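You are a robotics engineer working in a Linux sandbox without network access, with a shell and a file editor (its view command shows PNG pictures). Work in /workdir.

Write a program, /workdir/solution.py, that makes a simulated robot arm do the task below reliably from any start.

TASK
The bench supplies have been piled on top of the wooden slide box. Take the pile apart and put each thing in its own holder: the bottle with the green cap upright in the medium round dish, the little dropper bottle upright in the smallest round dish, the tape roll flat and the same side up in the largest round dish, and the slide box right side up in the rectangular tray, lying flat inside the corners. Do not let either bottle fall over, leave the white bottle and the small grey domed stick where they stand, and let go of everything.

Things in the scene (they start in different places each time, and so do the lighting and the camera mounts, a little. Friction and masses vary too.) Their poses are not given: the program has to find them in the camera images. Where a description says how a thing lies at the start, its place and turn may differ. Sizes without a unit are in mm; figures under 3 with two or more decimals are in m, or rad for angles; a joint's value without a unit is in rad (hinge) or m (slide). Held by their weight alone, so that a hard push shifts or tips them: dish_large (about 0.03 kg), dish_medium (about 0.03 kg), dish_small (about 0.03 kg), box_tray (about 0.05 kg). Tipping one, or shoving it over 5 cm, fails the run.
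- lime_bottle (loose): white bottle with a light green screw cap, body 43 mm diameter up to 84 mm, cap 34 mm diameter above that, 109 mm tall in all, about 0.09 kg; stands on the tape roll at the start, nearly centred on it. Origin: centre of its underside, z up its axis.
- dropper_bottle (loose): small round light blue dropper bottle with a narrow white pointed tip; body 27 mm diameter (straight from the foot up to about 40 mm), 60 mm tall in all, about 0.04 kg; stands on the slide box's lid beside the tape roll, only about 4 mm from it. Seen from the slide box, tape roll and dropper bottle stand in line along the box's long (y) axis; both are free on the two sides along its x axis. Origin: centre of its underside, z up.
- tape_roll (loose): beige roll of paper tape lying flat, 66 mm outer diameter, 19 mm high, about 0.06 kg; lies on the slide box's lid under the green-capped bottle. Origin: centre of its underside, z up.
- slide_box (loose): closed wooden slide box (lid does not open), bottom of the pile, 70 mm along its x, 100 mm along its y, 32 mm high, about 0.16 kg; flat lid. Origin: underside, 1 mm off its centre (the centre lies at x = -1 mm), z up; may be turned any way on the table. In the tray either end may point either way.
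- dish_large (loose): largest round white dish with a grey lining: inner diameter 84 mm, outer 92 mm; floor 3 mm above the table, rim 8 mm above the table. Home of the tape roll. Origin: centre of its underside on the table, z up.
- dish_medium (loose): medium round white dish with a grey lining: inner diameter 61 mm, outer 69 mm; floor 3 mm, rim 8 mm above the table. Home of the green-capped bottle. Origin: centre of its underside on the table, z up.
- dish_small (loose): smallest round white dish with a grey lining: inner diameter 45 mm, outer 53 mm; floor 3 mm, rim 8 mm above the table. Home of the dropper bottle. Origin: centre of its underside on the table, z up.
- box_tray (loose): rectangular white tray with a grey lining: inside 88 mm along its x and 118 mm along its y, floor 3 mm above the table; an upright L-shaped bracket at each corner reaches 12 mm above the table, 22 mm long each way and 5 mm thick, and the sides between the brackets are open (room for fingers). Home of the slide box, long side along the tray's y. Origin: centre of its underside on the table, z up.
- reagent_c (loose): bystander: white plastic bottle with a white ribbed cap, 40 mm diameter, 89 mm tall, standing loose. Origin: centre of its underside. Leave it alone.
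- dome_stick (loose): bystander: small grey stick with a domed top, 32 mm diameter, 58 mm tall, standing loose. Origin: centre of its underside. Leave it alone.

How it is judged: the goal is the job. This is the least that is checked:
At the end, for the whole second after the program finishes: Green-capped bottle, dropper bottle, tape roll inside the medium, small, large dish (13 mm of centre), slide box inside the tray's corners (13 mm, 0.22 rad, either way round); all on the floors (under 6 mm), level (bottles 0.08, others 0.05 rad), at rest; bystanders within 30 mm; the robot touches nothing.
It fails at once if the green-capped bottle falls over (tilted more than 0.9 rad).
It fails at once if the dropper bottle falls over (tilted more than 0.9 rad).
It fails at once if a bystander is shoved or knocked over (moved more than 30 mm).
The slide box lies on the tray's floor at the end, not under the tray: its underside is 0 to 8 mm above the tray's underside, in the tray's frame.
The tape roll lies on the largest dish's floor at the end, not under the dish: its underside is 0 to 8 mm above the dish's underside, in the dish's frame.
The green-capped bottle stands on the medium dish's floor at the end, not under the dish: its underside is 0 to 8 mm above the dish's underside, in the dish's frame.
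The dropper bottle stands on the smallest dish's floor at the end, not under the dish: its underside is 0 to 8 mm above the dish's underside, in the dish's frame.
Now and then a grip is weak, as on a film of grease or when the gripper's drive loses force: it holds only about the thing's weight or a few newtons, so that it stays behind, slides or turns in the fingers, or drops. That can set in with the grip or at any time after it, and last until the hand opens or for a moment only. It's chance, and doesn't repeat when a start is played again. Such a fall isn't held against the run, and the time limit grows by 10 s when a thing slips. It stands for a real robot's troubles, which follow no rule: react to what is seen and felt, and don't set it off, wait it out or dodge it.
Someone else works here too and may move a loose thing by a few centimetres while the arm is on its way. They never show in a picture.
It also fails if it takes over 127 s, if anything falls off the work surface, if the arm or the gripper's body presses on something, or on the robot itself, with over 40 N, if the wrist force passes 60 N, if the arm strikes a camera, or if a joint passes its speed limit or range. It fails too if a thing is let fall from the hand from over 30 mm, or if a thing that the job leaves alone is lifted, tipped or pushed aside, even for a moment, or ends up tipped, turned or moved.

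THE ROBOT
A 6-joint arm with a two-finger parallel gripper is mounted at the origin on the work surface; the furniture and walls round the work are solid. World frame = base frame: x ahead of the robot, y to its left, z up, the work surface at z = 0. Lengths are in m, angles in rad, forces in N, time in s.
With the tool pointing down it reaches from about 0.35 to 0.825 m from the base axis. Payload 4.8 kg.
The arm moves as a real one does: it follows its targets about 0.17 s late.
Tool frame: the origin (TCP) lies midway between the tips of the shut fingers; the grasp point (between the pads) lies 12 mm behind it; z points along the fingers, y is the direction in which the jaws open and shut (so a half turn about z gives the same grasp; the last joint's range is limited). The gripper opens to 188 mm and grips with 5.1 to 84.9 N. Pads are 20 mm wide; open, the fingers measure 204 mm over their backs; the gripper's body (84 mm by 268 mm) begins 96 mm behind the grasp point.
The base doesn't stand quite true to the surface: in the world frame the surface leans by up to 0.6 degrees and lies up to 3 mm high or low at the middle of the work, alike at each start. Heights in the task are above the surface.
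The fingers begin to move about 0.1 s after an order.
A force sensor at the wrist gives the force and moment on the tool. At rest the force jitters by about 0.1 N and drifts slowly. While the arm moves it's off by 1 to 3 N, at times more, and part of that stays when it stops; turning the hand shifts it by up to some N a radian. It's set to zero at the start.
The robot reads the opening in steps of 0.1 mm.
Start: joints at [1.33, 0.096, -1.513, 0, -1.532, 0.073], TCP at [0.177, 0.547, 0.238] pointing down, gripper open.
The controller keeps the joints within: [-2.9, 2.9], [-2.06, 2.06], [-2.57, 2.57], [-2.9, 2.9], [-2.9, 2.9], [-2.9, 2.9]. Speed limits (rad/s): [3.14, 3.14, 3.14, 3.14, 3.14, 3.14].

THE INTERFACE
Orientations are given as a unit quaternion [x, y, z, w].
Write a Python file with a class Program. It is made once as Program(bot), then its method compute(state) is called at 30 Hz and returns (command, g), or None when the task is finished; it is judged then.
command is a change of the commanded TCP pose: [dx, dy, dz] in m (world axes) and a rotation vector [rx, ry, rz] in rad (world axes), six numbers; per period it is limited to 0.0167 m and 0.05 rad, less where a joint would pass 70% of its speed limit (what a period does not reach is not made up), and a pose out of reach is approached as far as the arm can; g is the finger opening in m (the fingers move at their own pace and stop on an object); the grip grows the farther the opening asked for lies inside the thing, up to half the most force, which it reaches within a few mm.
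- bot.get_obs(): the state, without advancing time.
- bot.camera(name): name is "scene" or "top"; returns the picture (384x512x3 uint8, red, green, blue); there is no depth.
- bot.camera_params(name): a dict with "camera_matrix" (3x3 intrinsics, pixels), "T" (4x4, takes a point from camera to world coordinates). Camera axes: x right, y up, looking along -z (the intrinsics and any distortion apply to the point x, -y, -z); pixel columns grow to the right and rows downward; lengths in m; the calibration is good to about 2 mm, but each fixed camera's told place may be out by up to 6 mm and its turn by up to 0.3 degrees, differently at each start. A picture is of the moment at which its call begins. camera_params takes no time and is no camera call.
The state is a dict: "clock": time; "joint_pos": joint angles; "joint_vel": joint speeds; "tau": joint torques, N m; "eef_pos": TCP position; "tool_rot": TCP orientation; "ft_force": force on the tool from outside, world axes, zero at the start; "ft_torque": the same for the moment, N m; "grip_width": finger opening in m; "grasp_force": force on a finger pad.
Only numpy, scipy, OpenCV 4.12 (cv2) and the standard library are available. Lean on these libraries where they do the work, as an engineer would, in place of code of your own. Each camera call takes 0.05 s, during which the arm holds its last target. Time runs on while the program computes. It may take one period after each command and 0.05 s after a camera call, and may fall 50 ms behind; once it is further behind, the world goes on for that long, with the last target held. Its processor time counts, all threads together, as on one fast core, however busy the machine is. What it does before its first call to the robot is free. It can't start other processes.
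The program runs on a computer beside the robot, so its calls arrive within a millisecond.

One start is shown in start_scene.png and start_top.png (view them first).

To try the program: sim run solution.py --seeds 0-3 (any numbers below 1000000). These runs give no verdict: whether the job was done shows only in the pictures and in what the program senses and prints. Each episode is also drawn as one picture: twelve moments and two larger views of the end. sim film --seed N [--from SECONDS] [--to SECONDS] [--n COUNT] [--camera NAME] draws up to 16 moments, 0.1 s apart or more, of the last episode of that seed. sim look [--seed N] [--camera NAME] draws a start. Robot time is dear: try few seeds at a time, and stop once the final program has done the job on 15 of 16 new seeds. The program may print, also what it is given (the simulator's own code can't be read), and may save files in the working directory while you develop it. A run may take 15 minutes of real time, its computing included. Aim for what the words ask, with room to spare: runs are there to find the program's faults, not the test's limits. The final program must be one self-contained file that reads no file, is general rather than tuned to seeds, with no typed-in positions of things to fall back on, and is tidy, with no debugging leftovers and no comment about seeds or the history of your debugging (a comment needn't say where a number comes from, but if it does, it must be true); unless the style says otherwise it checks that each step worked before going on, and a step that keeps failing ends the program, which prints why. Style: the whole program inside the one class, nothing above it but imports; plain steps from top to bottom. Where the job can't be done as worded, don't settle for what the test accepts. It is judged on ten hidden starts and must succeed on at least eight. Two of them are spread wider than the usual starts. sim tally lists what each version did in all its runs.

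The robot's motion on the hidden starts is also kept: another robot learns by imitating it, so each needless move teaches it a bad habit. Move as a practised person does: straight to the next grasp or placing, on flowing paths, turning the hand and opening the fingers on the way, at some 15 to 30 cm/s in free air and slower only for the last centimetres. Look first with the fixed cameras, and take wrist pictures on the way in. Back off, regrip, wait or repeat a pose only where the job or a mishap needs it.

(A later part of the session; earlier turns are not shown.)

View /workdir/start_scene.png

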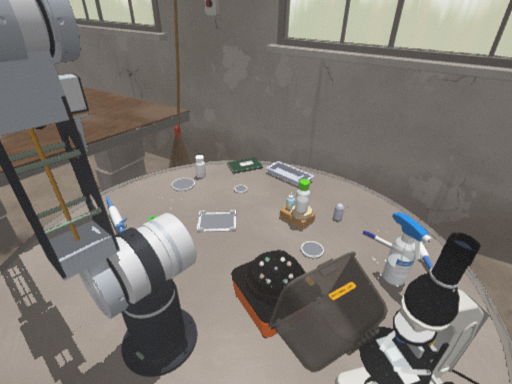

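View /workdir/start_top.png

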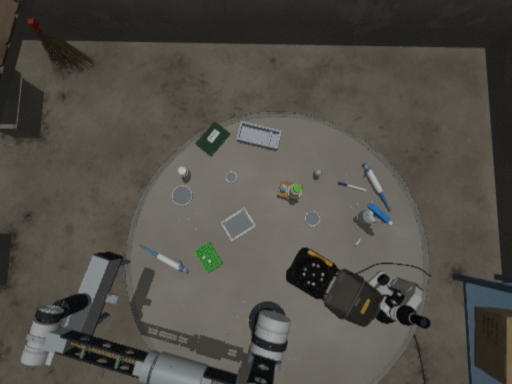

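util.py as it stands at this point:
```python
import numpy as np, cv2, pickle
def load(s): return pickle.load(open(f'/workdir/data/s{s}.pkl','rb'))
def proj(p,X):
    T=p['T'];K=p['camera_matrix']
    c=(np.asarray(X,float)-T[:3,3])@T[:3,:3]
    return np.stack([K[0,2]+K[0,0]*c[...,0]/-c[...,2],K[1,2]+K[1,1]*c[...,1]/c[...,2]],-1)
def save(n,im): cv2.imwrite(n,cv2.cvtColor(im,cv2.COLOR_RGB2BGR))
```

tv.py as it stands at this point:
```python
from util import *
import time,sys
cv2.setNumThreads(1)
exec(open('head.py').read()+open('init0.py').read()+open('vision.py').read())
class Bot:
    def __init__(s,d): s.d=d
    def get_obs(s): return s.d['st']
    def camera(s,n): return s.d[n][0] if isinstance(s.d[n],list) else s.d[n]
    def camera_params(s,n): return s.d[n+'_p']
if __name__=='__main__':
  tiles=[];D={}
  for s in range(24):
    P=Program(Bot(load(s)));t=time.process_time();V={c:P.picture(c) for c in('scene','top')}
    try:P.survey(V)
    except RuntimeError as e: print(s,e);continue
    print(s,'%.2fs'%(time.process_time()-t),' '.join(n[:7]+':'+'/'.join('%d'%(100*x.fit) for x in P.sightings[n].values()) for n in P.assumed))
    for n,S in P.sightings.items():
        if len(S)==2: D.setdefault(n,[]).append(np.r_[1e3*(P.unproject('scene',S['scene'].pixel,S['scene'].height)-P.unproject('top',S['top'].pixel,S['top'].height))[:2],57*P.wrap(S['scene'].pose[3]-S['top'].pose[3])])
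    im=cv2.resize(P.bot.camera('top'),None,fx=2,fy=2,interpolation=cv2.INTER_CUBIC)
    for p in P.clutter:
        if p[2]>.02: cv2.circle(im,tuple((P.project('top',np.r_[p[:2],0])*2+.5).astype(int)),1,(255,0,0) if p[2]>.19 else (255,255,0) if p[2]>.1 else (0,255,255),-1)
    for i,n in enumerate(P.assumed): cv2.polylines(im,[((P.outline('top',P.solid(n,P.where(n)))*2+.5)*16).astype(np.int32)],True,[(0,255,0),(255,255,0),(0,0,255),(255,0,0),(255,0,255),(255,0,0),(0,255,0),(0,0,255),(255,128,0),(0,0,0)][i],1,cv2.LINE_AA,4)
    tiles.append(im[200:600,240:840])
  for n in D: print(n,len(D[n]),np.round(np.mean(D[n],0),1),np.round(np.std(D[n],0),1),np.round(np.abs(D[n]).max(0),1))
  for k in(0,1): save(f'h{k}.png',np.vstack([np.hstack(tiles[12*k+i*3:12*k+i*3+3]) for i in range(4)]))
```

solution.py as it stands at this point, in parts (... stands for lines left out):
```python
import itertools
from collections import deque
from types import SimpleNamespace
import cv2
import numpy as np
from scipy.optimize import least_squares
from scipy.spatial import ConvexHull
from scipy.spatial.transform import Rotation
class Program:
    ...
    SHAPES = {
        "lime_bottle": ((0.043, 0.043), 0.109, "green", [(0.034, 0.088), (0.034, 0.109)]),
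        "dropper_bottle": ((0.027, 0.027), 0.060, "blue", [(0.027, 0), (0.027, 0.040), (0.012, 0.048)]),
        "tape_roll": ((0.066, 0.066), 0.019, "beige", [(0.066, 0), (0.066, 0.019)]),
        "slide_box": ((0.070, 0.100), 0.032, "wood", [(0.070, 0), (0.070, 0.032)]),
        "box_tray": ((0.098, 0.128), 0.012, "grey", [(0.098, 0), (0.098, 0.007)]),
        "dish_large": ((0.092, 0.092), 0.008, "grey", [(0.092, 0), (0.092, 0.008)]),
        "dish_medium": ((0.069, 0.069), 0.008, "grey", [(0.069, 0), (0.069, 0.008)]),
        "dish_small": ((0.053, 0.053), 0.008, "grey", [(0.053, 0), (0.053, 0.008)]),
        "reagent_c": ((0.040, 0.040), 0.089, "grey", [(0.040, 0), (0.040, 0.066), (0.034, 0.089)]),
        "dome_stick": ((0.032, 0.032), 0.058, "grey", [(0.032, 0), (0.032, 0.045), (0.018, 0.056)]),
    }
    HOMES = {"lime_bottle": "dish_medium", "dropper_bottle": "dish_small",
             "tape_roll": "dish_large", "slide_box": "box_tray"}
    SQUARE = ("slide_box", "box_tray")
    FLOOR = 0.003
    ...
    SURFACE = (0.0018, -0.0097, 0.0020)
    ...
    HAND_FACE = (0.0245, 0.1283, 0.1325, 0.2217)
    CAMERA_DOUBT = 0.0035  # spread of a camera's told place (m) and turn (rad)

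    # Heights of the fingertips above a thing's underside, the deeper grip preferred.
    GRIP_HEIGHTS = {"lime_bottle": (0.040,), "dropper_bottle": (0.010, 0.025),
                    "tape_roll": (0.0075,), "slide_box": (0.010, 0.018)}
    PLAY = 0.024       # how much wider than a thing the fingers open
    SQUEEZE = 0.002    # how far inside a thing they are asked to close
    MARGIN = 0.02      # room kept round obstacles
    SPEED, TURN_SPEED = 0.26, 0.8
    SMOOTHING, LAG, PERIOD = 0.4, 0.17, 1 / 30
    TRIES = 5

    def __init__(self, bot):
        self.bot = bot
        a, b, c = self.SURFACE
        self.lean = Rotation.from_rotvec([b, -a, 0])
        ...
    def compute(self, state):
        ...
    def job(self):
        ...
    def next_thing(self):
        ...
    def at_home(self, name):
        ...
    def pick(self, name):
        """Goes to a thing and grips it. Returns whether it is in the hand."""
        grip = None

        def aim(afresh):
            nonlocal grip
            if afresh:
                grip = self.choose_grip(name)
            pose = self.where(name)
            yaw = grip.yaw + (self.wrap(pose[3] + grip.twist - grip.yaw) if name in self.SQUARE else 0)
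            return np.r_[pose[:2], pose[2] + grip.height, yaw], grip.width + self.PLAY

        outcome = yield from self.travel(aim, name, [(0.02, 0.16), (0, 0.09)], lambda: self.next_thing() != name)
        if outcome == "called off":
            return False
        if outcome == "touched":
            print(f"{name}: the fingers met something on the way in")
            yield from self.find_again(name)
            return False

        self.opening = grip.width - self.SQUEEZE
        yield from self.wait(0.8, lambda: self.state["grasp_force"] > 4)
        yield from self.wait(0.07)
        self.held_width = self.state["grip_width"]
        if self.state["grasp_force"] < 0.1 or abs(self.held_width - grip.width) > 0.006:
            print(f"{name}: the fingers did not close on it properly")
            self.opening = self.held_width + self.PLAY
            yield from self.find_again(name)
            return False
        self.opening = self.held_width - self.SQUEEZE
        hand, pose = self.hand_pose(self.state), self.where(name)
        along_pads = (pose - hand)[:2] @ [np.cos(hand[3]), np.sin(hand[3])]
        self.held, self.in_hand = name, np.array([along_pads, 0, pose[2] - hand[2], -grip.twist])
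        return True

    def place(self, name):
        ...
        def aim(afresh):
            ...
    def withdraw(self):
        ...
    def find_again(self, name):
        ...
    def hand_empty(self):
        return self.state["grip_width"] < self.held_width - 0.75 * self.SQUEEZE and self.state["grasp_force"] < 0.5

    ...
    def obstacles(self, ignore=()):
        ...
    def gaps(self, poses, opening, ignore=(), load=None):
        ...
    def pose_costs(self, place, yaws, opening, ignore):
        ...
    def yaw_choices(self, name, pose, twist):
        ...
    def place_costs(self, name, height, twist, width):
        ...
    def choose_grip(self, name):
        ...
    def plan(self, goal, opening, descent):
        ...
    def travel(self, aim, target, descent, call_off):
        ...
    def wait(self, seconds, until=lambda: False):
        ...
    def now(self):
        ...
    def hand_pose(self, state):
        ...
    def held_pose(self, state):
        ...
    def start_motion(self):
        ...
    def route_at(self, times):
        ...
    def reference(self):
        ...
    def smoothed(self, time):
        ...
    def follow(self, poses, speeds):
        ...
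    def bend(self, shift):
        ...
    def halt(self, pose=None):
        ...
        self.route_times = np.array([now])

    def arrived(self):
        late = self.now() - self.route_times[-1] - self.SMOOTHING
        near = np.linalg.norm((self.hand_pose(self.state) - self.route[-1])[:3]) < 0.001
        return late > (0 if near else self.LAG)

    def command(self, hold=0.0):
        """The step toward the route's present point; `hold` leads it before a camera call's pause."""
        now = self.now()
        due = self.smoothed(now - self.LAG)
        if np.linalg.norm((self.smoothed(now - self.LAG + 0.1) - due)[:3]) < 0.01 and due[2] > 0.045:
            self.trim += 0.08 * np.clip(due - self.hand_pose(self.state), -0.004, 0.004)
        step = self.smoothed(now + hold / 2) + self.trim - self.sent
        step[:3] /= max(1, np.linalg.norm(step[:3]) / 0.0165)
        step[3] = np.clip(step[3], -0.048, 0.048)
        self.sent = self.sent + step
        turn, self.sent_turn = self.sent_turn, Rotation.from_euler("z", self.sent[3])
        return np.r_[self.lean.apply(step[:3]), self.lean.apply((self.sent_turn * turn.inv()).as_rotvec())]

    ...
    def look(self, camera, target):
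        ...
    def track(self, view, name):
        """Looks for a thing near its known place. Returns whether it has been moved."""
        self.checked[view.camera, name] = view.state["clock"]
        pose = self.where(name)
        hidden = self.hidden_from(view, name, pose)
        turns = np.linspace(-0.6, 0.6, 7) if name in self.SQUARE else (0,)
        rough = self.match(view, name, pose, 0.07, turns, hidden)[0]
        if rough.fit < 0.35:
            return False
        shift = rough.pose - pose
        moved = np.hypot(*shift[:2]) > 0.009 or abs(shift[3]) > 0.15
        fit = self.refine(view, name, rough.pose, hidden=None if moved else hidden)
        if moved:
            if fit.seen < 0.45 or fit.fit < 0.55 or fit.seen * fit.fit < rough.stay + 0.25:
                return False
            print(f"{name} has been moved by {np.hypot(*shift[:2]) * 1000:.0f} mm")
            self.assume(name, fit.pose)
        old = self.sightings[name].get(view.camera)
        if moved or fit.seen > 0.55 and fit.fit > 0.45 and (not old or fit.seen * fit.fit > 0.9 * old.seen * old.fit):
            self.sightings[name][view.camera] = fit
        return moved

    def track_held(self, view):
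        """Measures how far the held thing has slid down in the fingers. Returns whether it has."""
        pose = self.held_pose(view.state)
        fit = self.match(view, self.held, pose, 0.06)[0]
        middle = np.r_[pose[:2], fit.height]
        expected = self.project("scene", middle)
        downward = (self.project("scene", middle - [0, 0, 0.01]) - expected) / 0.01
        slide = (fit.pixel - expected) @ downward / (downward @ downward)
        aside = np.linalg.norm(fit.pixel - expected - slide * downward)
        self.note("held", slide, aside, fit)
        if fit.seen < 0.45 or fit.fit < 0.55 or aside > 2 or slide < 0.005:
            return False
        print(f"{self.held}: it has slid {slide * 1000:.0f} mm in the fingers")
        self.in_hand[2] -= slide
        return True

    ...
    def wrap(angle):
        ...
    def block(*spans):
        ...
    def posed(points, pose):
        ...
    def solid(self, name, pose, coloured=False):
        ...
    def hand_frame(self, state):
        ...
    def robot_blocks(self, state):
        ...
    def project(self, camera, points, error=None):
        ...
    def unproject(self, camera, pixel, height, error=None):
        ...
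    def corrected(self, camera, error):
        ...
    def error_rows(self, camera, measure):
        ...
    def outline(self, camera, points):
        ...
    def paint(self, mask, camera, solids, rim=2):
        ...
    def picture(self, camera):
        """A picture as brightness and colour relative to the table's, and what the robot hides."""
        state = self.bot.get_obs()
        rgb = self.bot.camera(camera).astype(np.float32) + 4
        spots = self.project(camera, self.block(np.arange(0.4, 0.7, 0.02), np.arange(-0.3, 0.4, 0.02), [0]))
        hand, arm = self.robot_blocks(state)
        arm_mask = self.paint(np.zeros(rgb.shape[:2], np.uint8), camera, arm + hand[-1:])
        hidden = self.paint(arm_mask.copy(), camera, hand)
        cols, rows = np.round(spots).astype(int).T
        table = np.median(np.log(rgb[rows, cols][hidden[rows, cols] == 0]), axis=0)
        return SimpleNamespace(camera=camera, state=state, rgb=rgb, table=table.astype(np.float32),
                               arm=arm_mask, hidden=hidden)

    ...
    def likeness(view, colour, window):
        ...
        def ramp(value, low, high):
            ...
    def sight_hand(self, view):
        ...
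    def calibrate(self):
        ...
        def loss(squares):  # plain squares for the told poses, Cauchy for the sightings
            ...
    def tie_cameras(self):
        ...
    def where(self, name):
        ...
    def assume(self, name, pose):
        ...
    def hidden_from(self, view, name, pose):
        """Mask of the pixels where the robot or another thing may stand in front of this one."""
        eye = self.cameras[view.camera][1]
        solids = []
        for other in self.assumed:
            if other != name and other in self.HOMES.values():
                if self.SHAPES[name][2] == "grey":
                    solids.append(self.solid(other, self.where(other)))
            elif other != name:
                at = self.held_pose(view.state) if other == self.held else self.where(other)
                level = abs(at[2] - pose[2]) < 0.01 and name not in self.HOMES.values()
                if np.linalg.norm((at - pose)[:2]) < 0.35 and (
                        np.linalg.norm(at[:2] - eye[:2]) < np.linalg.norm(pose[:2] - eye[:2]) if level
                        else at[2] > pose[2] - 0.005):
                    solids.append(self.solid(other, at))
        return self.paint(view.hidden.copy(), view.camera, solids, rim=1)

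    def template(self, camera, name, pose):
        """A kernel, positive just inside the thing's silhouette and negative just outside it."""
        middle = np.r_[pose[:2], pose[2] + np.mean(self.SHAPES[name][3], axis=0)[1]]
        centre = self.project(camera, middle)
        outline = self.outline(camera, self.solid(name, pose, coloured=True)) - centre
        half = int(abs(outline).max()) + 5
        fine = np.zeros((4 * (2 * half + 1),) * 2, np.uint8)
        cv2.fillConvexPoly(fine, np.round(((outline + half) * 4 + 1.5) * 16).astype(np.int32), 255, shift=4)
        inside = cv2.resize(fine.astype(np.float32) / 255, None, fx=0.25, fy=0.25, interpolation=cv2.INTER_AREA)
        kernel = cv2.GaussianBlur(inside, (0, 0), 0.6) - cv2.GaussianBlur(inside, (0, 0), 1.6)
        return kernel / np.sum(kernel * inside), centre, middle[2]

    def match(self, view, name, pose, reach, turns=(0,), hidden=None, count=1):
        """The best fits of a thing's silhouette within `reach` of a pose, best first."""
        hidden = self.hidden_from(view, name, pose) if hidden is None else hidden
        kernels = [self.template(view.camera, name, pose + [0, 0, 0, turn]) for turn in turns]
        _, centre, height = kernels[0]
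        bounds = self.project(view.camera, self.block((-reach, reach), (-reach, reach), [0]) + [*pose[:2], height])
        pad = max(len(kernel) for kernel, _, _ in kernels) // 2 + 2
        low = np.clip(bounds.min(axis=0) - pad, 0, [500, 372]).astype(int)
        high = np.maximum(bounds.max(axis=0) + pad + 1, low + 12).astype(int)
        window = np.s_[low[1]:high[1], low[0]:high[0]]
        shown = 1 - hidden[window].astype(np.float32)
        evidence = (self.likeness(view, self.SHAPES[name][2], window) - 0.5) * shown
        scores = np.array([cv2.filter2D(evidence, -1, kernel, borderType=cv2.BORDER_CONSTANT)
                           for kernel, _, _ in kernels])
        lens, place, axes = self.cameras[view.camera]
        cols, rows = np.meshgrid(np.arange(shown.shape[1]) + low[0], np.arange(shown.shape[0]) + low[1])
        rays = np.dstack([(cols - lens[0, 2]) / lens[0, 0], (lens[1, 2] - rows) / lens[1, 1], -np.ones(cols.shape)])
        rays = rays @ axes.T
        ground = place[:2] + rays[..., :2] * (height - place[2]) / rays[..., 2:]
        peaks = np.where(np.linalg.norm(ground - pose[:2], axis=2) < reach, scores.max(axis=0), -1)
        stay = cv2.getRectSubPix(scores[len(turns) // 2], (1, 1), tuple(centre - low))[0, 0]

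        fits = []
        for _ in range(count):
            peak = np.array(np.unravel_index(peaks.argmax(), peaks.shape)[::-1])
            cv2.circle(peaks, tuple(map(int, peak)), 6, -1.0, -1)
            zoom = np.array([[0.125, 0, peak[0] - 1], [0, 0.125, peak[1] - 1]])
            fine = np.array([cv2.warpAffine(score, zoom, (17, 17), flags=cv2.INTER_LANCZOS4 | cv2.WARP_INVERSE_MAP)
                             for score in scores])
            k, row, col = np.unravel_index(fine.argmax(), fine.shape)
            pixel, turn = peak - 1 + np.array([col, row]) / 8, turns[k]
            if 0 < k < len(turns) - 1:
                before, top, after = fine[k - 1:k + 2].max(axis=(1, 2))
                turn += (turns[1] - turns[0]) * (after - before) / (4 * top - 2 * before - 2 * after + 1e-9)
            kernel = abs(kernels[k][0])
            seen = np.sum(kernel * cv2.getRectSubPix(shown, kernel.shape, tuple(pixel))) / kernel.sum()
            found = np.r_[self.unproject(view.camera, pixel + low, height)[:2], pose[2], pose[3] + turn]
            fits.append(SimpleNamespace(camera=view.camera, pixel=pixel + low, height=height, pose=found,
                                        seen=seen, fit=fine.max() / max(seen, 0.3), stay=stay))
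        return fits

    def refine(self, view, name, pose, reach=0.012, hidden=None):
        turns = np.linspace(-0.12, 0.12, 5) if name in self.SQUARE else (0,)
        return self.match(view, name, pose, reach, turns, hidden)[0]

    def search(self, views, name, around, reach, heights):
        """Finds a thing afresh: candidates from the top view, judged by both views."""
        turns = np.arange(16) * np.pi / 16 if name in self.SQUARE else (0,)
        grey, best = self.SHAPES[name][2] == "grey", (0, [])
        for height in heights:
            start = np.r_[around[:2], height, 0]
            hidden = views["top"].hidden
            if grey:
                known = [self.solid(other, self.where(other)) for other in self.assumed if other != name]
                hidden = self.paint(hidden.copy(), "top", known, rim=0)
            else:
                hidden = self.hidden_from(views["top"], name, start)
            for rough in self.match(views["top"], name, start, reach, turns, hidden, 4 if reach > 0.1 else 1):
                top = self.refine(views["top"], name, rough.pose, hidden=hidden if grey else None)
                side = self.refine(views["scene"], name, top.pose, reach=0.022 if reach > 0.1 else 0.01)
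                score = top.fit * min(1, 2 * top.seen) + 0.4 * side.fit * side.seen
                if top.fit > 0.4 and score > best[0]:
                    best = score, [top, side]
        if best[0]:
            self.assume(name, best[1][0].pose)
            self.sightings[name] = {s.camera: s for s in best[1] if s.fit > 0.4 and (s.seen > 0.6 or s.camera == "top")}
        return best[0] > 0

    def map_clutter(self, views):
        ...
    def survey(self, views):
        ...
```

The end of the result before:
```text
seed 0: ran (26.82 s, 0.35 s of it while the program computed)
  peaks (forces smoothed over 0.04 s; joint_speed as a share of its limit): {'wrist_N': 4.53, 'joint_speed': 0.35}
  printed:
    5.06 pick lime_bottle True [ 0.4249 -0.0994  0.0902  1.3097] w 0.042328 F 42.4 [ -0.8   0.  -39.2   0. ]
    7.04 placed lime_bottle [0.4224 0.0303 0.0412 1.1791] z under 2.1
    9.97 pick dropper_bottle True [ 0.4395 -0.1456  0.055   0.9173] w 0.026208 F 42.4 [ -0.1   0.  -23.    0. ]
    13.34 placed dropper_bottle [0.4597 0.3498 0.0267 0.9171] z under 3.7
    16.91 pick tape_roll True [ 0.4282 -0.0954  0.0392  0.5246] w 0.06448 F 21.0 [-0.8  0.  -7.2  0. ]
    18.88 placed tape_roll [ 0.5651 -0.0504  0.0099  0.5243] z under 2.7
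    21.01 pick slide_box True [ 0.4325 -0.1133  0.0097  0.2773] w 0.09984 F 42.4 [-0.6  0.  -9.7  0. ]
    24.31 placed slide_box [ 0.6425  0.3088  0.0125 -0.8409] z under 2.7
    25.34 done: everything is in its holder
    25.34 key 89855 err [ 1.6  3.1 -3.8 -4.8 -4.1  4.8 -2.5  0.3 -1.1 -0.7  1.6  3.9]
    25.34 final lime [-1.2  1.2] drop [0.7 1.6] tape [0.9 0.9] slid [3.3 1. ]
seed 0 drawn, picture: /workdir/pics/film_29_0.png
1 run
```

```bash
cd /workdir; cat > plot.py <<'E'
from util import *
import sys
d=pickle.load(open(f'data/r{sys.argv[1]}.pkl','rb'));L=d['L']
t=np.array([l['st']['clock'] for l in L]);H=np.array([l['hand'] for l in L]);due=np.array([l['due'] for l in L])
v=np.r_[0,np.linalg.norm(np.diff(H[:,:3],axis=0),axis=1)/np.diff(t)]
rows=[('z',[H[:,2]],0,.3),('speed',[v],0,.4),('err xyz mm',list(((H-due)[:,:3]*1e3).T),-8,8),('trim',list(np.array([l['trim'] for l in L]).T*1e3),-6,6),('fz',[np.array([l['st']['ft_force'][2] for l in L])],-5,10),('grip F',[np.array([l['st']['grasp_force'] for l in L])],0,50),('width',[np.array([l['st']['grip_width'] for l in L]),np.array([l['g'] for l in L])],0,.14),('cpu',[np.array([l['dt'] for l in L])],0,.15)]
W=1800;h=150;im=np.full((h*len(rows),W,3),255,np.uint8);X=t/t[-1]*(W-1)
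for s in range(int(t[-1])+1): x=int(s/t[-1]*W);cv2.line(im,(x,0),(x,len(im)),(225,)*3);cv2.putText(im,str(s),(x,10),0,.4,(0,0,0))
for i,(n,ys,a,b) in enumerate(rows):
    cv2.line(im,(0,h*i+h-1),(W,h*i+h-1),(0,0,0));y0=int(h*i+h*(1+a/(b-a)));cv2.line(im,(0,y0),(W,y0),(180,)*3);cv2.putText(im,f'{n} {a}..{b}',(5,h*i+25),0,.5,(0,0,0))
    for y,c in zip(ys,[(200,0,0),(0,150,0),(0,0,200),(0,0,0)]): cv2.polylines(im,[np.c_[X,h*i+h*(1-np.clip((y-a)/(b-a),0,1))].astype(np.int32)],False,c,1,cv2.LINE_AA)
save('p.png',im)
if len(sys.argv)>2:
  for n in d['N']:
    if n[1]=='held':print('%.2f'%n[0],n[2],np.round(np.r_[n[3]*1e3,n[4:]],2))
  for v in d['V'][::4]:print('%.2f'%v['st']['clock'],np.round(v['err']*1e3,1))
E
python3 plot.py 89855 1
```

View /workdir/p.png

View /workdir/pics/film_29_0.png

```text
5.44 lime_bottle [30.19  4.9   0.25  0.77]
6.14 lime_bottle [32.54  6.59  0.36  0.79]
6.49 lime_bottle [34.61  6.79  0.47  0.57]
10.01 dropper_bottle [-1.96  0.62  0.37  0.94]
10.71 dropper_bottle [1.13 4.3  0.57 0.52]
11.41 dropper_bottle [-1.12  0.35  0.46  0.71]
12.11 dropper_bottle [-1.41  0.48  0.5   0.7 ]
12.46 dropper_bottle [26.79  0.29  0.84  0.37]
16.94 tape_roll [-0.75  0.58  0.69  0.63]
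17.64 tape_roll [-0.14  1.85  0.7   0.62]
17.99 tape_roll [-0.04  0.75  0.68  0.51]
21.04 slide_box [-0.02  0.47  0.7   0.84]
21.74 slide_box [-2.08  1.39  0.71  0.74]
22.44 slide_box [-1.14  0.42  0.67  0.74]
23.14 slide_box [-1.91  0.23  0.61  0.8 ]
23.49 slide_box [-1.13  0.3   0.67  0.82]
0.00 [0. 0. 0. 0. 0. 0. 0. 0. 0. 0. 0. 0.]
1.11 [-1.6  0.3  0.4 -2.4 -0.8  2.6 -3.6 -0.3  0.8 -0.5  1.3  3.7]
2.51 [-0.6  2.7 -2.1 -3.1 -1.6  2.5 -3.6  0.4 -0.1 -0.8  1.9  2.8]
3.91 [ 3.5  2.2 -4.  -3.2 -3.   6.5 -4.2  0.6 -1.6 -0.   0.4  4.9]
6.14 [ 3.3  1.9 -4.3 -3.1 -3.3  6.7 -4.3  0.9 -1.2 -0.4  0.2  5.2]
7.78 [ 3.4  2.  -4.3 -3.8 -3.5  6.8 -4.4  1.1 -0.8 -0.8  0.2  5. ]
10.01 [ 3.3  1.9 -4.5 -3.9 -3.8  7.  -4.4  1.1 -0.7 -0.8  0.1  5. ]
11.41 [ 3.2  1.3 -4.5 -3.6 -3.9  7.5 -3.9  0.6  1.3 -0.2  0.9  4.5]
13.38 [ 3.   2.6 -5.2 -3.9 -4.7  6.2 -3.3  0.7 -0.2 -0.3  0.9  2.6]
14.78 [ 2.8  2.5 -5.8 -3.6 -5.3  6.1 -2.4  0.8 -0.2 -0.2  1.5  2.6]
16.94 [ 2.6  2.7 -5.6 -3.9 -5.3  5.8 -2.4  0.8 -0.3 -0.3  1.6  2.7]
18.91 [ 2.2  3.  -4.9 -4.3 -4.8  5.3 -3.1  0.2 -0.6 -0.4  1.2  3.5]
21.04 [ 1.9  3.3 -4.2 -4.6 -4.3  4.7 -3.2  0.1 -0.8 -0.6  1.2  3.5]
22.44 [ 1.7  3.3 -3.9 -4.8 -4.1  4.6 -2.9  0.2 -1.2 -0.7  1.4  3.7]
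25.34 [ 1.6  3.1 -3.8 -4.8 -4.1  4.8 -2.5  0.3 -1.1 -0.7  1.6  3.9]
```

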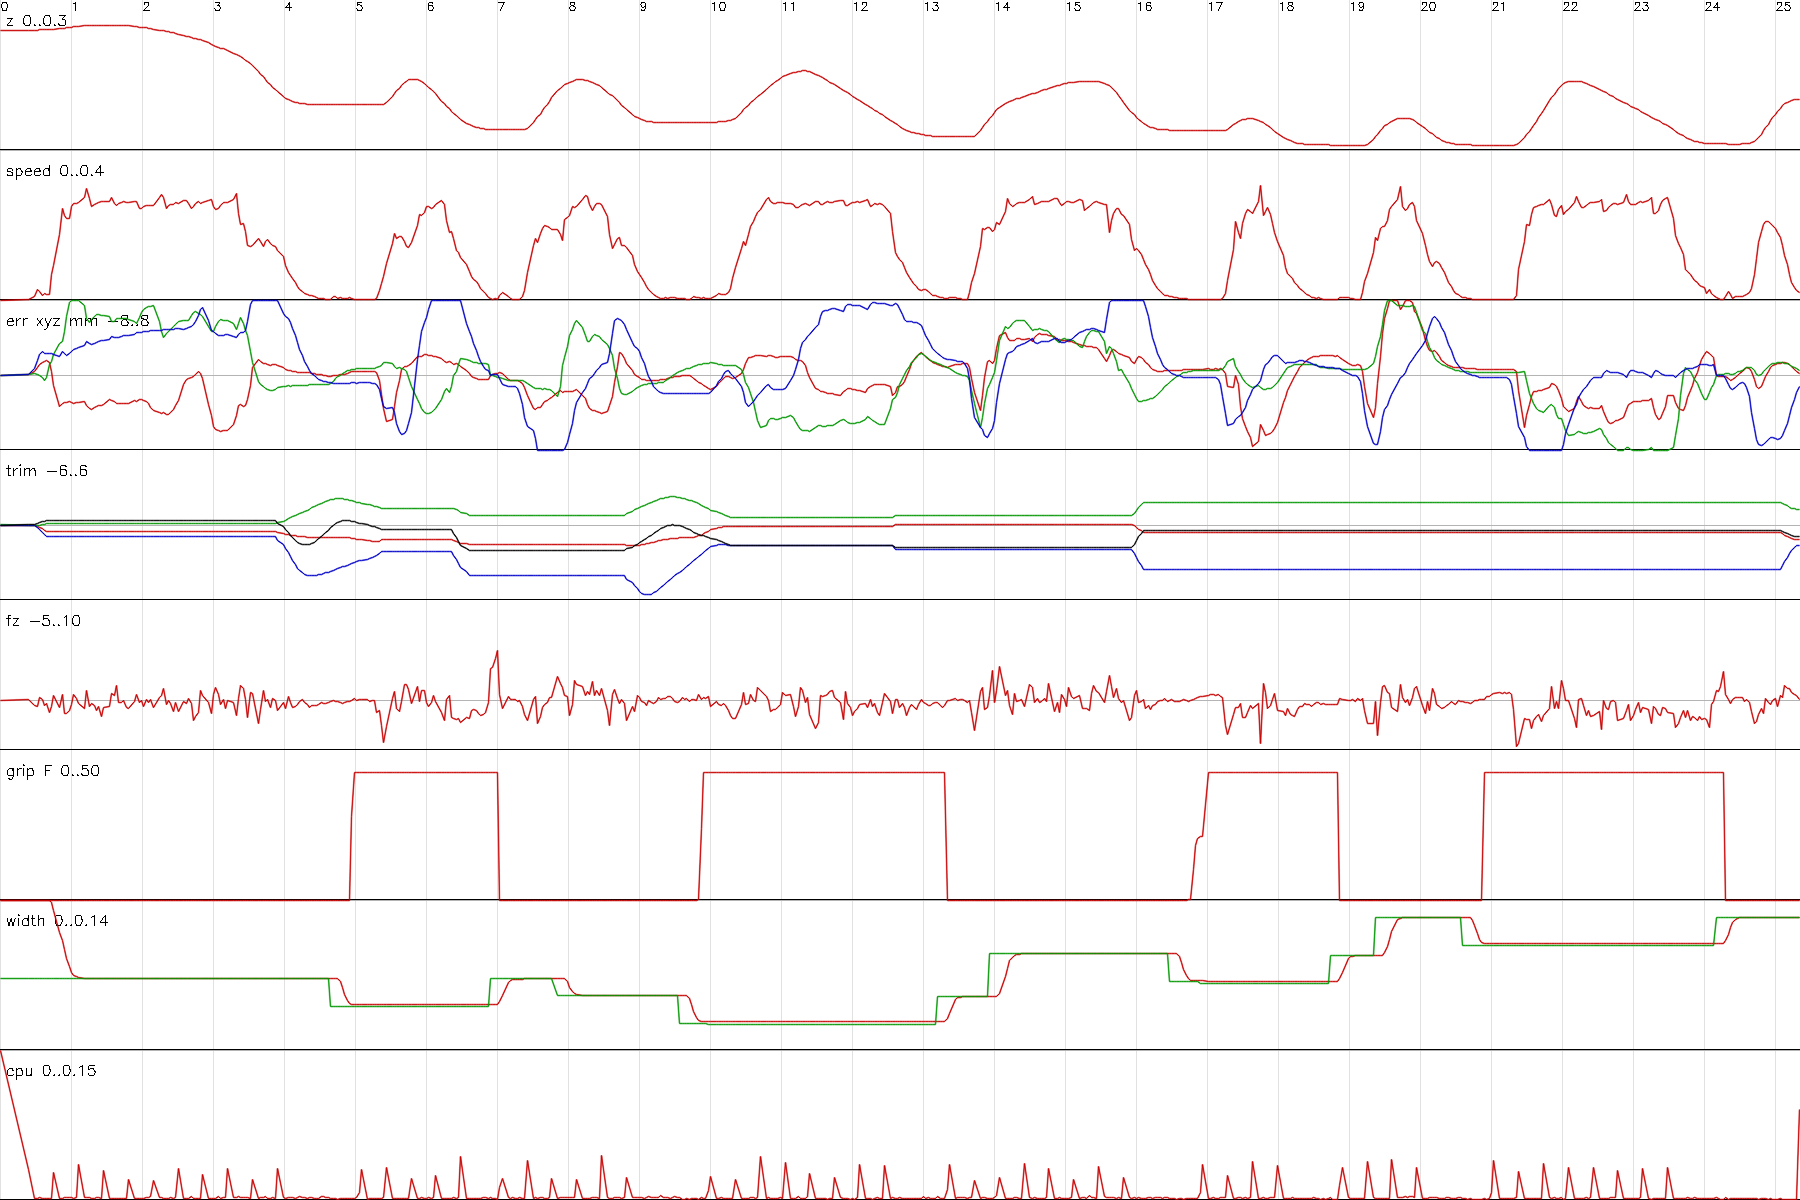

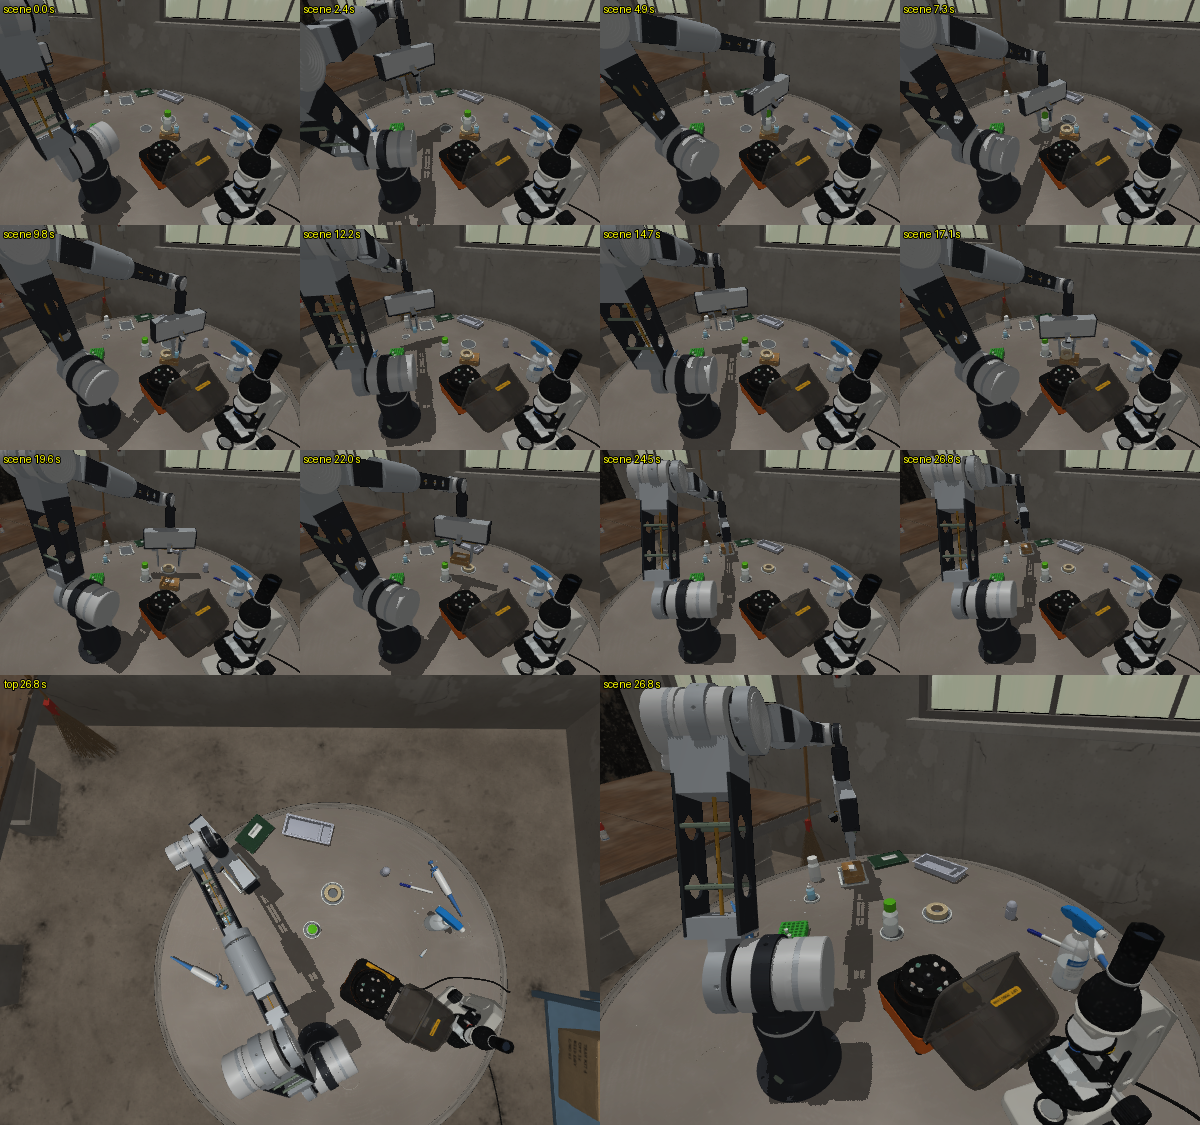

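```bash
cd /workdir; cat > views.py <<'E'
from util import *
import sys
exec(open('solution.py').read())
d=pickle.load(open(f'data/r{sys.argv[1]}.pkl','rb'));t0,t1=map(float,sys.argv[2:4])
class B:
    def camera_params(s,c): return d['p'][c]
P=Program(B());ims=[]
for v in d['V']:
    if t0<=v['st']['clock']<=t1 and (v['cam']=='scene' or len(sys.argv)>4):
        P.cameras=v['cams'];tip=P.hand_frame(v['st'])[0];o=np.round(P.project(v['cam'],tip))-[40,36]
        im=cv2.resize(cv2.getRectSubPix(v['rgb'],(81,73),tuple(o+[40,36])),None,fx=4,fy=4,interpolation=cv2.INTER_CUBIC)
        for n,p in v['poses'].items():
            cv2.polylines(im,[(((P.outline(v['cam'],P.solid(n,p,True))-o)*4+1.5)*16).astype(np.int32)],True,(255,0,0),1,cv2.LINE_AA,4)
        cv2.putText(im,'%.2f'%v['st']['clock'],(3,14),0,.5,(255,255,0));ims.append(im)
ims=ims[:30];ims+=[ims[0]*0]*(-len(ims)%6)
save('h.png',np.vstack([np.hstack(ims[i:i+6]) for i in range(0,len(ims),6)]))
E
python3 views.py 89855 3.4 21.1
```

View /workdir/h.png

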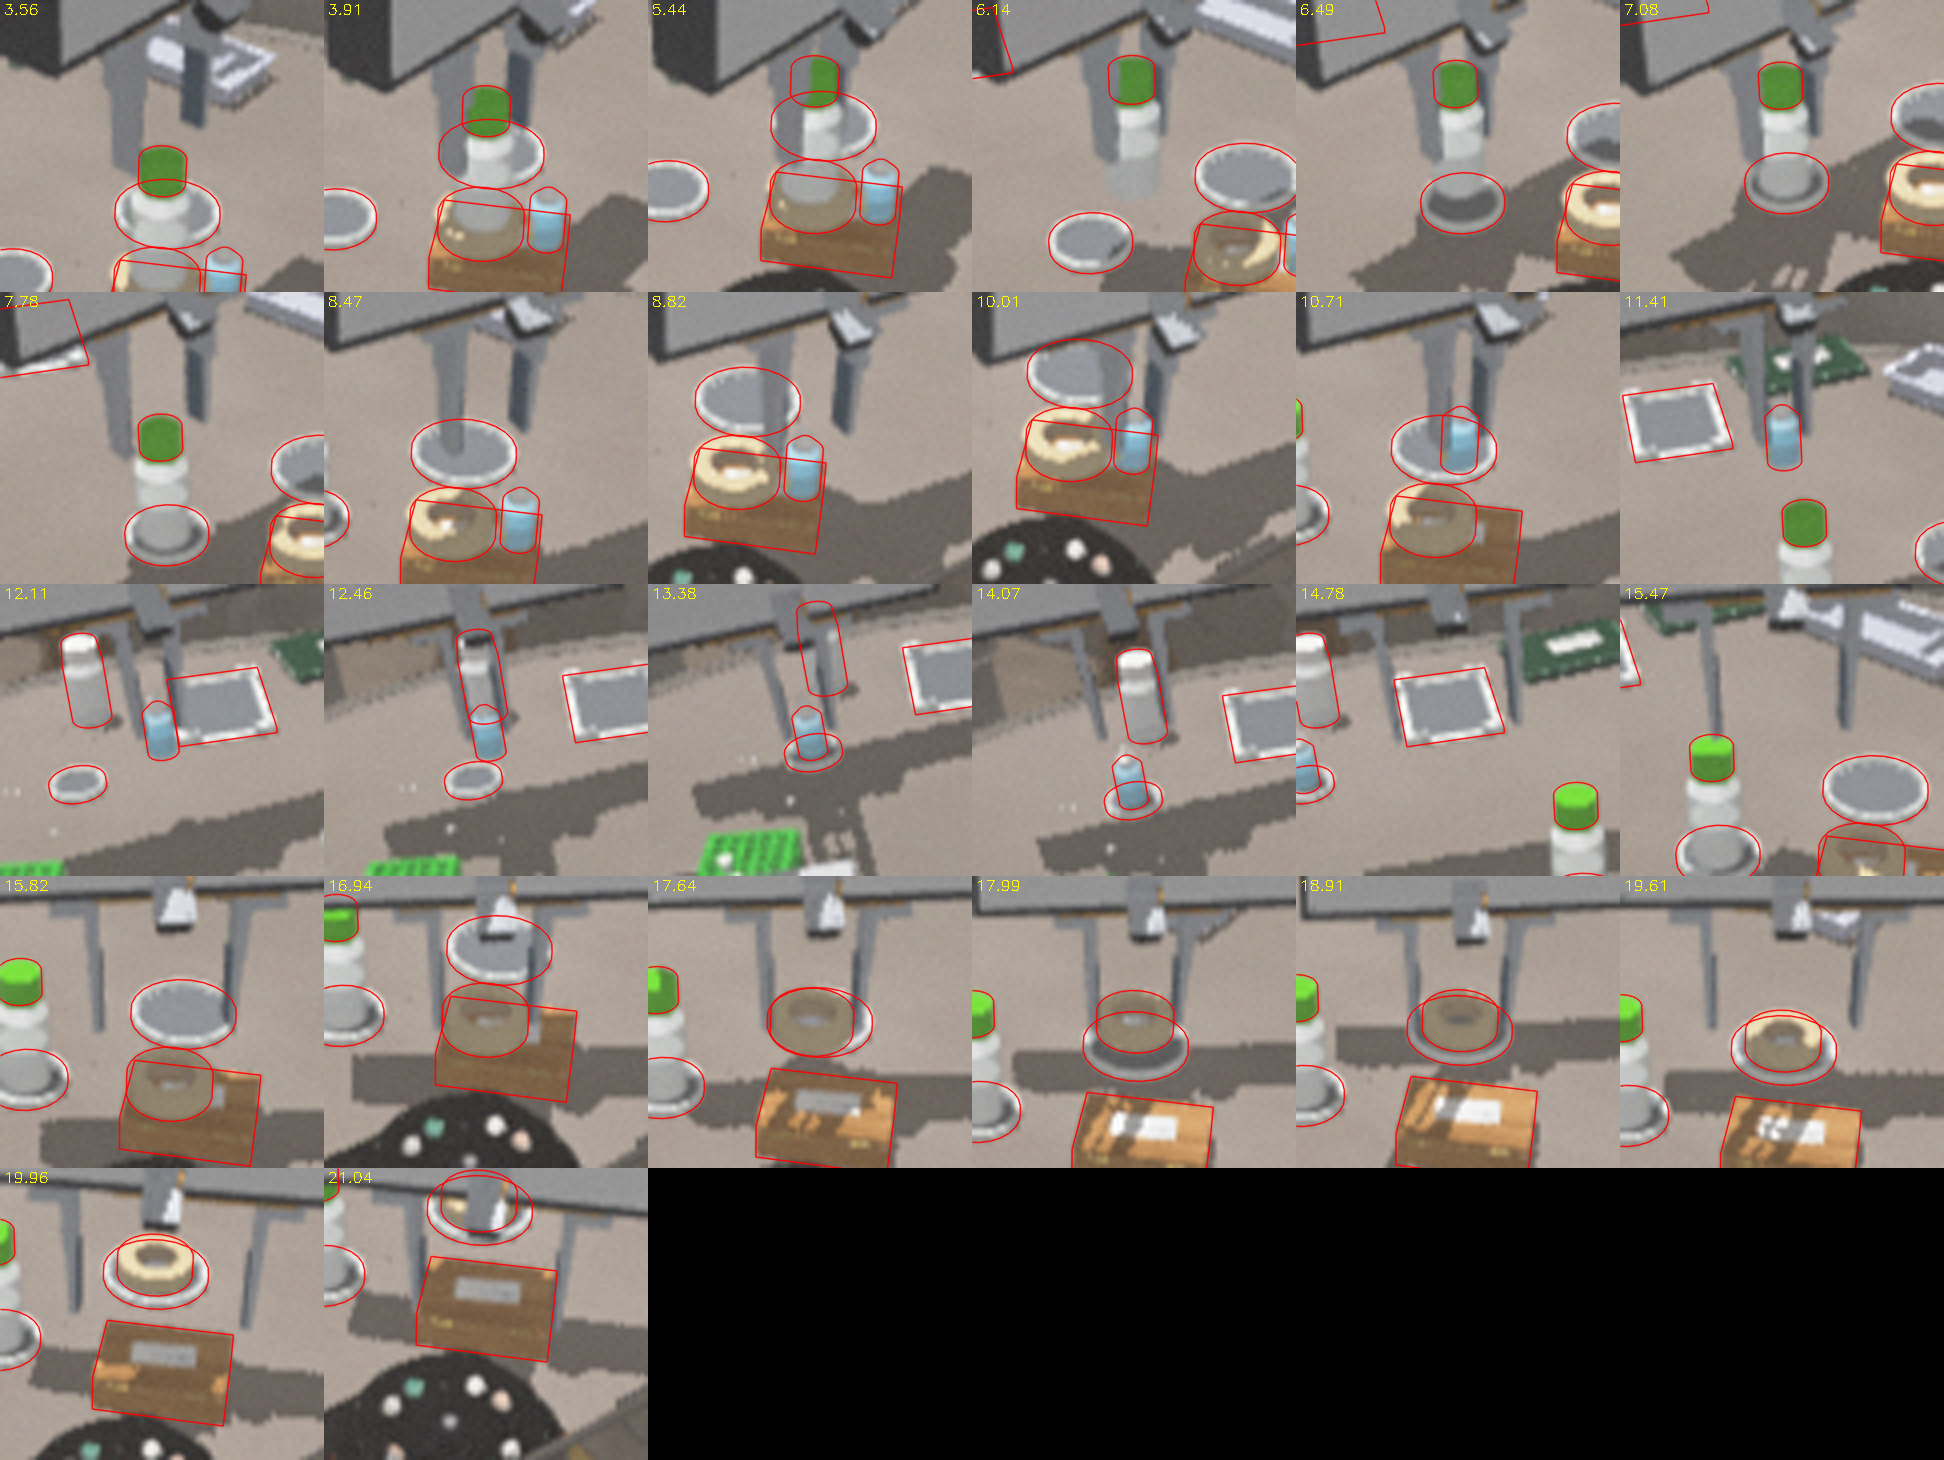

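```bash
cd /workdir; cat > ed.py <<'E'
class Ed:
    def __init__(s): s.t=open('/workdir/solution.py').read()
    def r(s,a,b):
        assert s.t.count(a)==1,(s.t.count(a),a); s.t=s.t.replace(a,b)
    def span(s,a,b,new):
        i=s.t.index(a);j=s.t.index(b,i);s.t=s.t[:i]+new+s.t[j:]
    def save(s): open('/workdir/solution.py','w').write(s.t)
E
python3 - <<'E'
from ed import Ed
e=Ed()
e.span("    def template(","    def refine(",'''    def template(self, camera, name, pose):
        """Kernels for the bands just inside and just outside a thing's silhouette, and its middle."""
        middle = np.r_[pose[:2], pose[2] + np.mean(self.SHAPES[name][3], axis=0)[1]]
        centre = self.project(camera, middle)
        outline = self.outline(camera, self.solid(name, pose, coloured=True)) - centre
        half = int(abs(outline).max()) + 4
        fine = np.zeros((4 * (2 * half + 1),) * 2, np.uint8)
        cv2.fillConvexPoly(fine, np.round(((outline + half) * 4 + 1.5) * 16).astype(np.int32), 255, shift=4)
        shape = cv2.resize(fine.astype(np.float32) / 255, None, fx=0.25, fy=0.25, interpolation=cv2.INTER_AREA)
        edge = cv2.GaussianBlur(shape, (0, 0), 0.6) - cv2.GaussianBlur(shape, (0, 0), 1.6)
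        return [band / band.sum() for band in (np.maximum(edge, 0), np.maximum(-edge, 0))], centre, middle[2]

    def match(self, view, name, pose, reach, turns=(0,), hidden=None, count=1):
        """The best matches of a thing's silhouette within `reach` of a pose, best first.

        Of a match, `fit` is the contrast of the thing's colour across the outline, `seen` the share
        of the outline that is in view, and `stay` the fit at the given pose.
        """
        hidden = self.hidden_from(view, name, pose) if hidden is None else hidden
        templates = [self.template(view.camera, name, pose + [0, 0, 0, turn]) for turn in turns]
        _, centre, height = templates[0]
        bounds = self.project(view.camera, self.block((-reach, reach), (-reach, reach), [0]) + [*pose[:2], height])
        pad = max(len(bands[0]) for bands, _, _ in templates) // 2 + 2
        low = np.clip(bounds.min(axis=0) - pad, 0, np.array(hidden.shape[::-1]) - 12).astype(int)
        high = np.maximum(bounds.max(axis=0) + pad + 1, low + 12).astype(int)
        window = np.s_[low[1]:high[1], low[0]:high[0]]
        shown = 1 - hidden[window].astype(np.float32)
        layers = np.dstack([self.likeness(view, self.SHAPES[name][2], window) * shown, shown])
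        scores, shares = [], []
        for bands, _, _ in templates:
            inner, outer = (cv2.filter2D(layers, -1, band, borderType=cv2.BORDER_CONSTANT) for band in bands)
            shares.append(np.minimum(inner[..., 1], outer[..., 1]))
            contrast = inner[..., 0] / (inner[..., 1] + 0.01) - outer[..., 0] / (outer[..., 1] + 0.01)
            scores.append(contrast * np.minimum(1, shares[-1] / 0.35))
        stay = cv2.getRectSubPix(scores[len(turns) // 2], (1, 1), tuple(centre - low))[0, 0]
        circle = np.array([[reach * np.cos(a), reach * np.sin(a), 0] for a in np.arange(0, 6.2, 0.4)])
        allowed = self.paint(np.zeros_like(hidden), view.camera, [circle + [*pose[:2], height]], rim=0)
        peaks = np.where(allowed[window] > 0, np.max(scores, axis=0), -1)

        matches = []
        for _ in range(count):
            peak = np.array(np.unravel_index(peaks.argmax(), peaks.shape)[::-1])
            cv2.circle(peaks, tuple(map(int, peak)), 6, -1.0, -1)
            zoom = np.array([[0.125, 0, peak[0] - 1], [0, 0.125, peak[1] - 1]])
            fine = np.array([cv2.warpAffine(score, zoom, (17, 17), flags=cv2.INTER_LANCZOS4 | cv2.WARP_INVERSE_MAP)
                             for score in scores])
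            k, row, col = np.unravel_index(fine.argmax(), fine.shape)
            pixel, turn = low + peak - 1 + np.array([col, row]) / 8, turns[k]
            if 0 < k < len(turns) - 1:
                before, top, after = fine[k - 1:k + 2].max(axis=(1, 2))
                turn += (turns[1] - turns[0]) * (after - before) / (4 * top - 2 * before - 2 * after + 1e-9)
            found = np.r_[self.unproject(view.camera, pixel, height)[:2], pose[2], pose[3] + turn]
            matches.append(SimpleNamespace(camera=view.camera, pixel=pixel, height=height, pose=found,
                                           fit=fine.max(), seen=shares[k][peak[1], peak[0]], stay=stay))
        return matches

''')
e.r("""        return self.paint(view.hidden.copy(), view.camera, solids, rim=1)""","""        distance = np.linalg.norm(pose[:2] - eye[:2])
        solids += [part for part in view.hand if self.SHAPES[name][2] in ("grey", "blue") or view.camera == "top"
                   or np.linalg.norm(part[:, :2] - eye[:2], axis=1).min() < distance]
        return self.paint(view.arm.copy(), view.camera, solids, rim=1)""")
e.r("arm=arm_mask, hidden=hidden)","hand=hand, arm=arm_mask, hidden=hidden)")
e.r("np.arange(16) * np.pi / 16","np.arange(14) * np.pi / 14")
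e.r("fit.seen * fit.fit < rough.stay + 0.25","fit.fit < rough.stay + 0.25")
e.r("if fit.seen < 0.45 or fit.fit < 0.55 or aside > 2 or slide < 0.005:","if fit.fit < max(0.45, fit.stay + 0.12) or aside > 2 or slide < 0.005:")
e.r("0.4, 0.17, 1 / 30","0.4, 0.2");e.r("SMOOTHING, LAG, PERIOD","SMOOTHING, LAG")
e.r("    SQUEEZE = 0.002    # how far inside a thing they are asked to close\n","    SQUEEZE = 0.0005   # how far inside a held thing they are asked to close, for about 20 N\n")
e.span("        due = self.smoothed(now - self.LAG)","        step = self.sm","""        if self.held:
            self.opening = self.state["grip_width"] - (self.SQUEEZE if self.state["grasp_force"] > 3 else 0.003)
""")
e.r("""        self.opening = grip.width - self.SQUEEZE
        yield from self.wait(0.8, lambda: self.state["grasp_force"] > 4)
        yield from self.wait(0.07)
""","""        self.opening = grip.width - 0.005
        yield from self.wait(0.6, lambda: self.state["grasp_force"] > 8)
""")
e.r("abs(self.held_width - grip.width) > 0.006","abs(self.held_width - grip.width) > 0.004")
e.r("""        self.opening = self.held_width - self.SQUEEZE
        hand, pose = self.hand_pose(self.state), self.where(name)
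""","""        hand, pose = self.hand_pose(self.state), self.where(name)
        self.trim += self.reference() - hand  # the arm's standing offset from its commands
        self.halt(hand)
""")
e.r("""self.held_width - 0.75 * self.SQUEEZE and self.state["grasp_force"] < 0.5""","""self.held_width - 0.002 and self.state["grasp_force"] < 0.5""")
e.span("        late = self.now() - self.route_times","    def command(","""        return self.now() > self.route_times[-1] + self.SMOOTHING + (self.LAG / 2 if self.held else 0)

""")
e.save()
E
cat > tv2.py <<'E'
s=open('tv.py').read().replace("exec(open('head.py').read()+open('init0.py').read()+open('vision.py').read())","exec(open('solution.py').read())")
open('tv.py','w').write(s)
E
python3 tv2.py; export OMP_NUM_THREADS=1 OPENBLAS_NUM_THREADS=1; python3 tv.py
```

```text
0 0.72s lime_bo:78/91 tape_ro: dropper:66/66 slide_b:73 box_tra:90/84 dish_la:90 dish_me:94/93 dish_sm:92/92 reagent:85/88 dome_st:88/95
1 0.71s lime_bo:75/89 tape_ro: dropper:72/68 slide_b:80 box_tra:92/83 dish_la:93/89 dish_me:95/88 dish_sm:92/92 reagent:88/88 dome_st:91/93
2 0.70s lime_bo:80/90 tape_ro: dropper:60 slide_b:73/86 box_tra:89/68 dish_la:91/90 dish_me:93/91 dish_sm:94/92 reagent:85/84 dome_st:93/93
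3 0.69s lime_bo:79/95 tape_ro: dropper:62/56 slide_b:77 box_tra:88/82 dish_la:89/91 dish_me:90/86 dish_sm:88/87 reagent:82/89 dome_st:91/77
4 0.71s lime_bo:76/88 tape_ro: dropper:65/65 slide_b:74/78 box_tra:89/82 dish_la:91/91 dish_me:95 dish_sm:93/92 reagent:88/89 dome_st:86/94
5 0.70s lime_bo:76/91 tape_ro: dropper:68/45 slide_b:78/87 box_tra:94/84 dish_la:94/68 dish_me:94/95 dish_sm:94/94 reagent:86/88 dome_st:88/94
6 0.69s lime_bo:74/88 tape_ro: dropper:61/68 slide_b:72/84 box_tra:87/85 dish_la:88/67 dish_me:88/89 dish_sm:89/92 reagent:77 dome_st:88/93
7 0.68s lime_bo:80/95 tape_ro: dropper:62/62 slide_b:83 box_tra:89/52 dish_la:91/91 dish_me:93/93 dish_sm:93/91 reagent:86/86 dome_st:90/94
8 0.70s lime_bo:75/92 tape_ro: dropper:62/60 slide_b:77/79 box_tra:86/78 dish_la:92/47 dish_me:93/87 dish_sm:93/84 reagent:89/88 dome_st:85/94
9 0.70s lime_bo:82/92 tape_ro: dropper:61 slide_b:85/85 box_tra:92/84 dish_la:90/93 dish_me:93/93 dish_sm:94/92 reagent:87/89 dome_st:91/93
10 0.69s lime_bo:70/91 tape_ro: dropper:59 slide_b:73 box_tra:90 dish_la:90/88 dish_me:88/88 dish_sm:87/85 reagent:85/91 dome_st:93/93
11 0.70s lime_bo:77/91 tape_ro: dropper:67/69 slide_b:76/81 box_tra:90/82 dish_la:91/90 dish_me:92/89 dish_sm:92/88 reagent:87 dome_st:90/93
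12 0.67s lime_bo:78/88 tape_ro: dropper:65/71 slide_b:77/83 box_tra:89/83 dish_la:90/86 dish_me:93 dish_sm:91/93 reagent:85/84 dome_st:93/96
13 0.70s lime_bo:77/92 tape_ro: dropper:59/47 slide_b:73 box_tra:80/79 dish_la:83/70 dish_me:84/82 dish_sm:82/85 reagent:75/90 dome_st:89/92
14 0.68s lime_bo:82/93 tape_ro: dropper:70/75 slide_b:77/85 box_tra:89/82 dish_la:90/88 dish_me:91/89 dish_sm:89/86 reagent:87/89 dome_st:88/94
15 0.66s lime_bo:77/94 tape_ro: dropper:51/45 slide_b:69/86 box_tra:92/84 dish_la:90/94 dish_me:92/92 dish_sm:92/93 reagent:77/90 dome_st:83/94
16 0.68s lime_bo:77/95 tape_ro: dropper:60/43 slide_b:80 box_tra:90/83 dish_la:91/90 dish_me:94 dish_sm:94/93 reagent:91/86 dome_st:92/93
17 0.71s lime_bo:75/87 tape_ro: dropper:68 slide_b:76/87 box_tra:89/84 dish_la:89/86 dish_me:92/71 dish_sm:93/83 reagent:86/90 dome_st:91/92
18 0.68s lime_bo:79/95 tape_ro: dropper:63/73 slide_b:74/78 box_tra:91/85 dish_la:93/92 dish_me:93/92 dish_sm:92/90 reagent:88/88 dome_st:90/92
19 0.66s lime_bo:73/93 tape_ro: dropper:67 slide_b:75/86 box_tra:91/84 dish_la:91/81 dish_me:94/90 dish_sm:95/94 reagent:80/88 dome_st:88/42
20 0.69s lime_bo:74/93 tape_ro: dropper:64/79 slide_b:72/84 box_tra:90/83 dish_la:89/89 dish_me:92/87 dish_sm:92/90 reagent:91/85 dome_st:91/92
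21 0.68s lime_bo:79/91 tape_ro: dropper:66/72 slide_b:78/62 box_tra:91/84 dish_la:91/93 dish_me:94/95 dish_sm:93/91 reagent:80/88 dome_st:90/85
22 0.69s lime_bo:78/95 tape_ro: dropper:63/45 slide_b:76 box_tra:92/84 dish_la:88/93 dish_me:93/91 dish_sm:95 reagent:89/86 dome_st:90/92
23 0.68s lime_bo:77/90 tape_ro: dropper:63 slide_b:80/86 box_tra:88/77 dish_la:86/82 dish_me:88/79 dish_sm:88/56 reagent:91/90 dome_st:91/92
lime_bottle 24 [-1.2 -0.5  0. ] [1.3 0.5 0. ] [5.2 1.7 0. ]
dropper_bottle 18 [3.  1.2 0. ] [2.  1.6 0. ] [5.9 3.9 0. ]
box_tray 23 [-0.4 -0.3 -0.1] [0.9 0.6 0.6] [2.2 1.7 1.5]
dish_medium 21 [0.2 0.  0. ] [0.4 0.4 0. ] [1. 1. 0.]
dish_small 23 [0.7 0.3 0. ] [0.6 0.6 0. ] [2.  1.6 0. ]
reagent_c 22 [1.3 0.5 0. ] [1.4 1.4 0. ] [4.2 2.9 0. ]
dome_stick 24 [0.4 0.1 0. ] [1.4 0.8 0. ] [3.3 1.5 0. ]
dish_large 23 [0.5 0.5 0. ] [1.  0.7 0. ] [3.6 2.8 0. ]
slide_box 16 [1.8 1.1 0.1] [1.3 1.  1.9] [5.4 3.  3.7]
```

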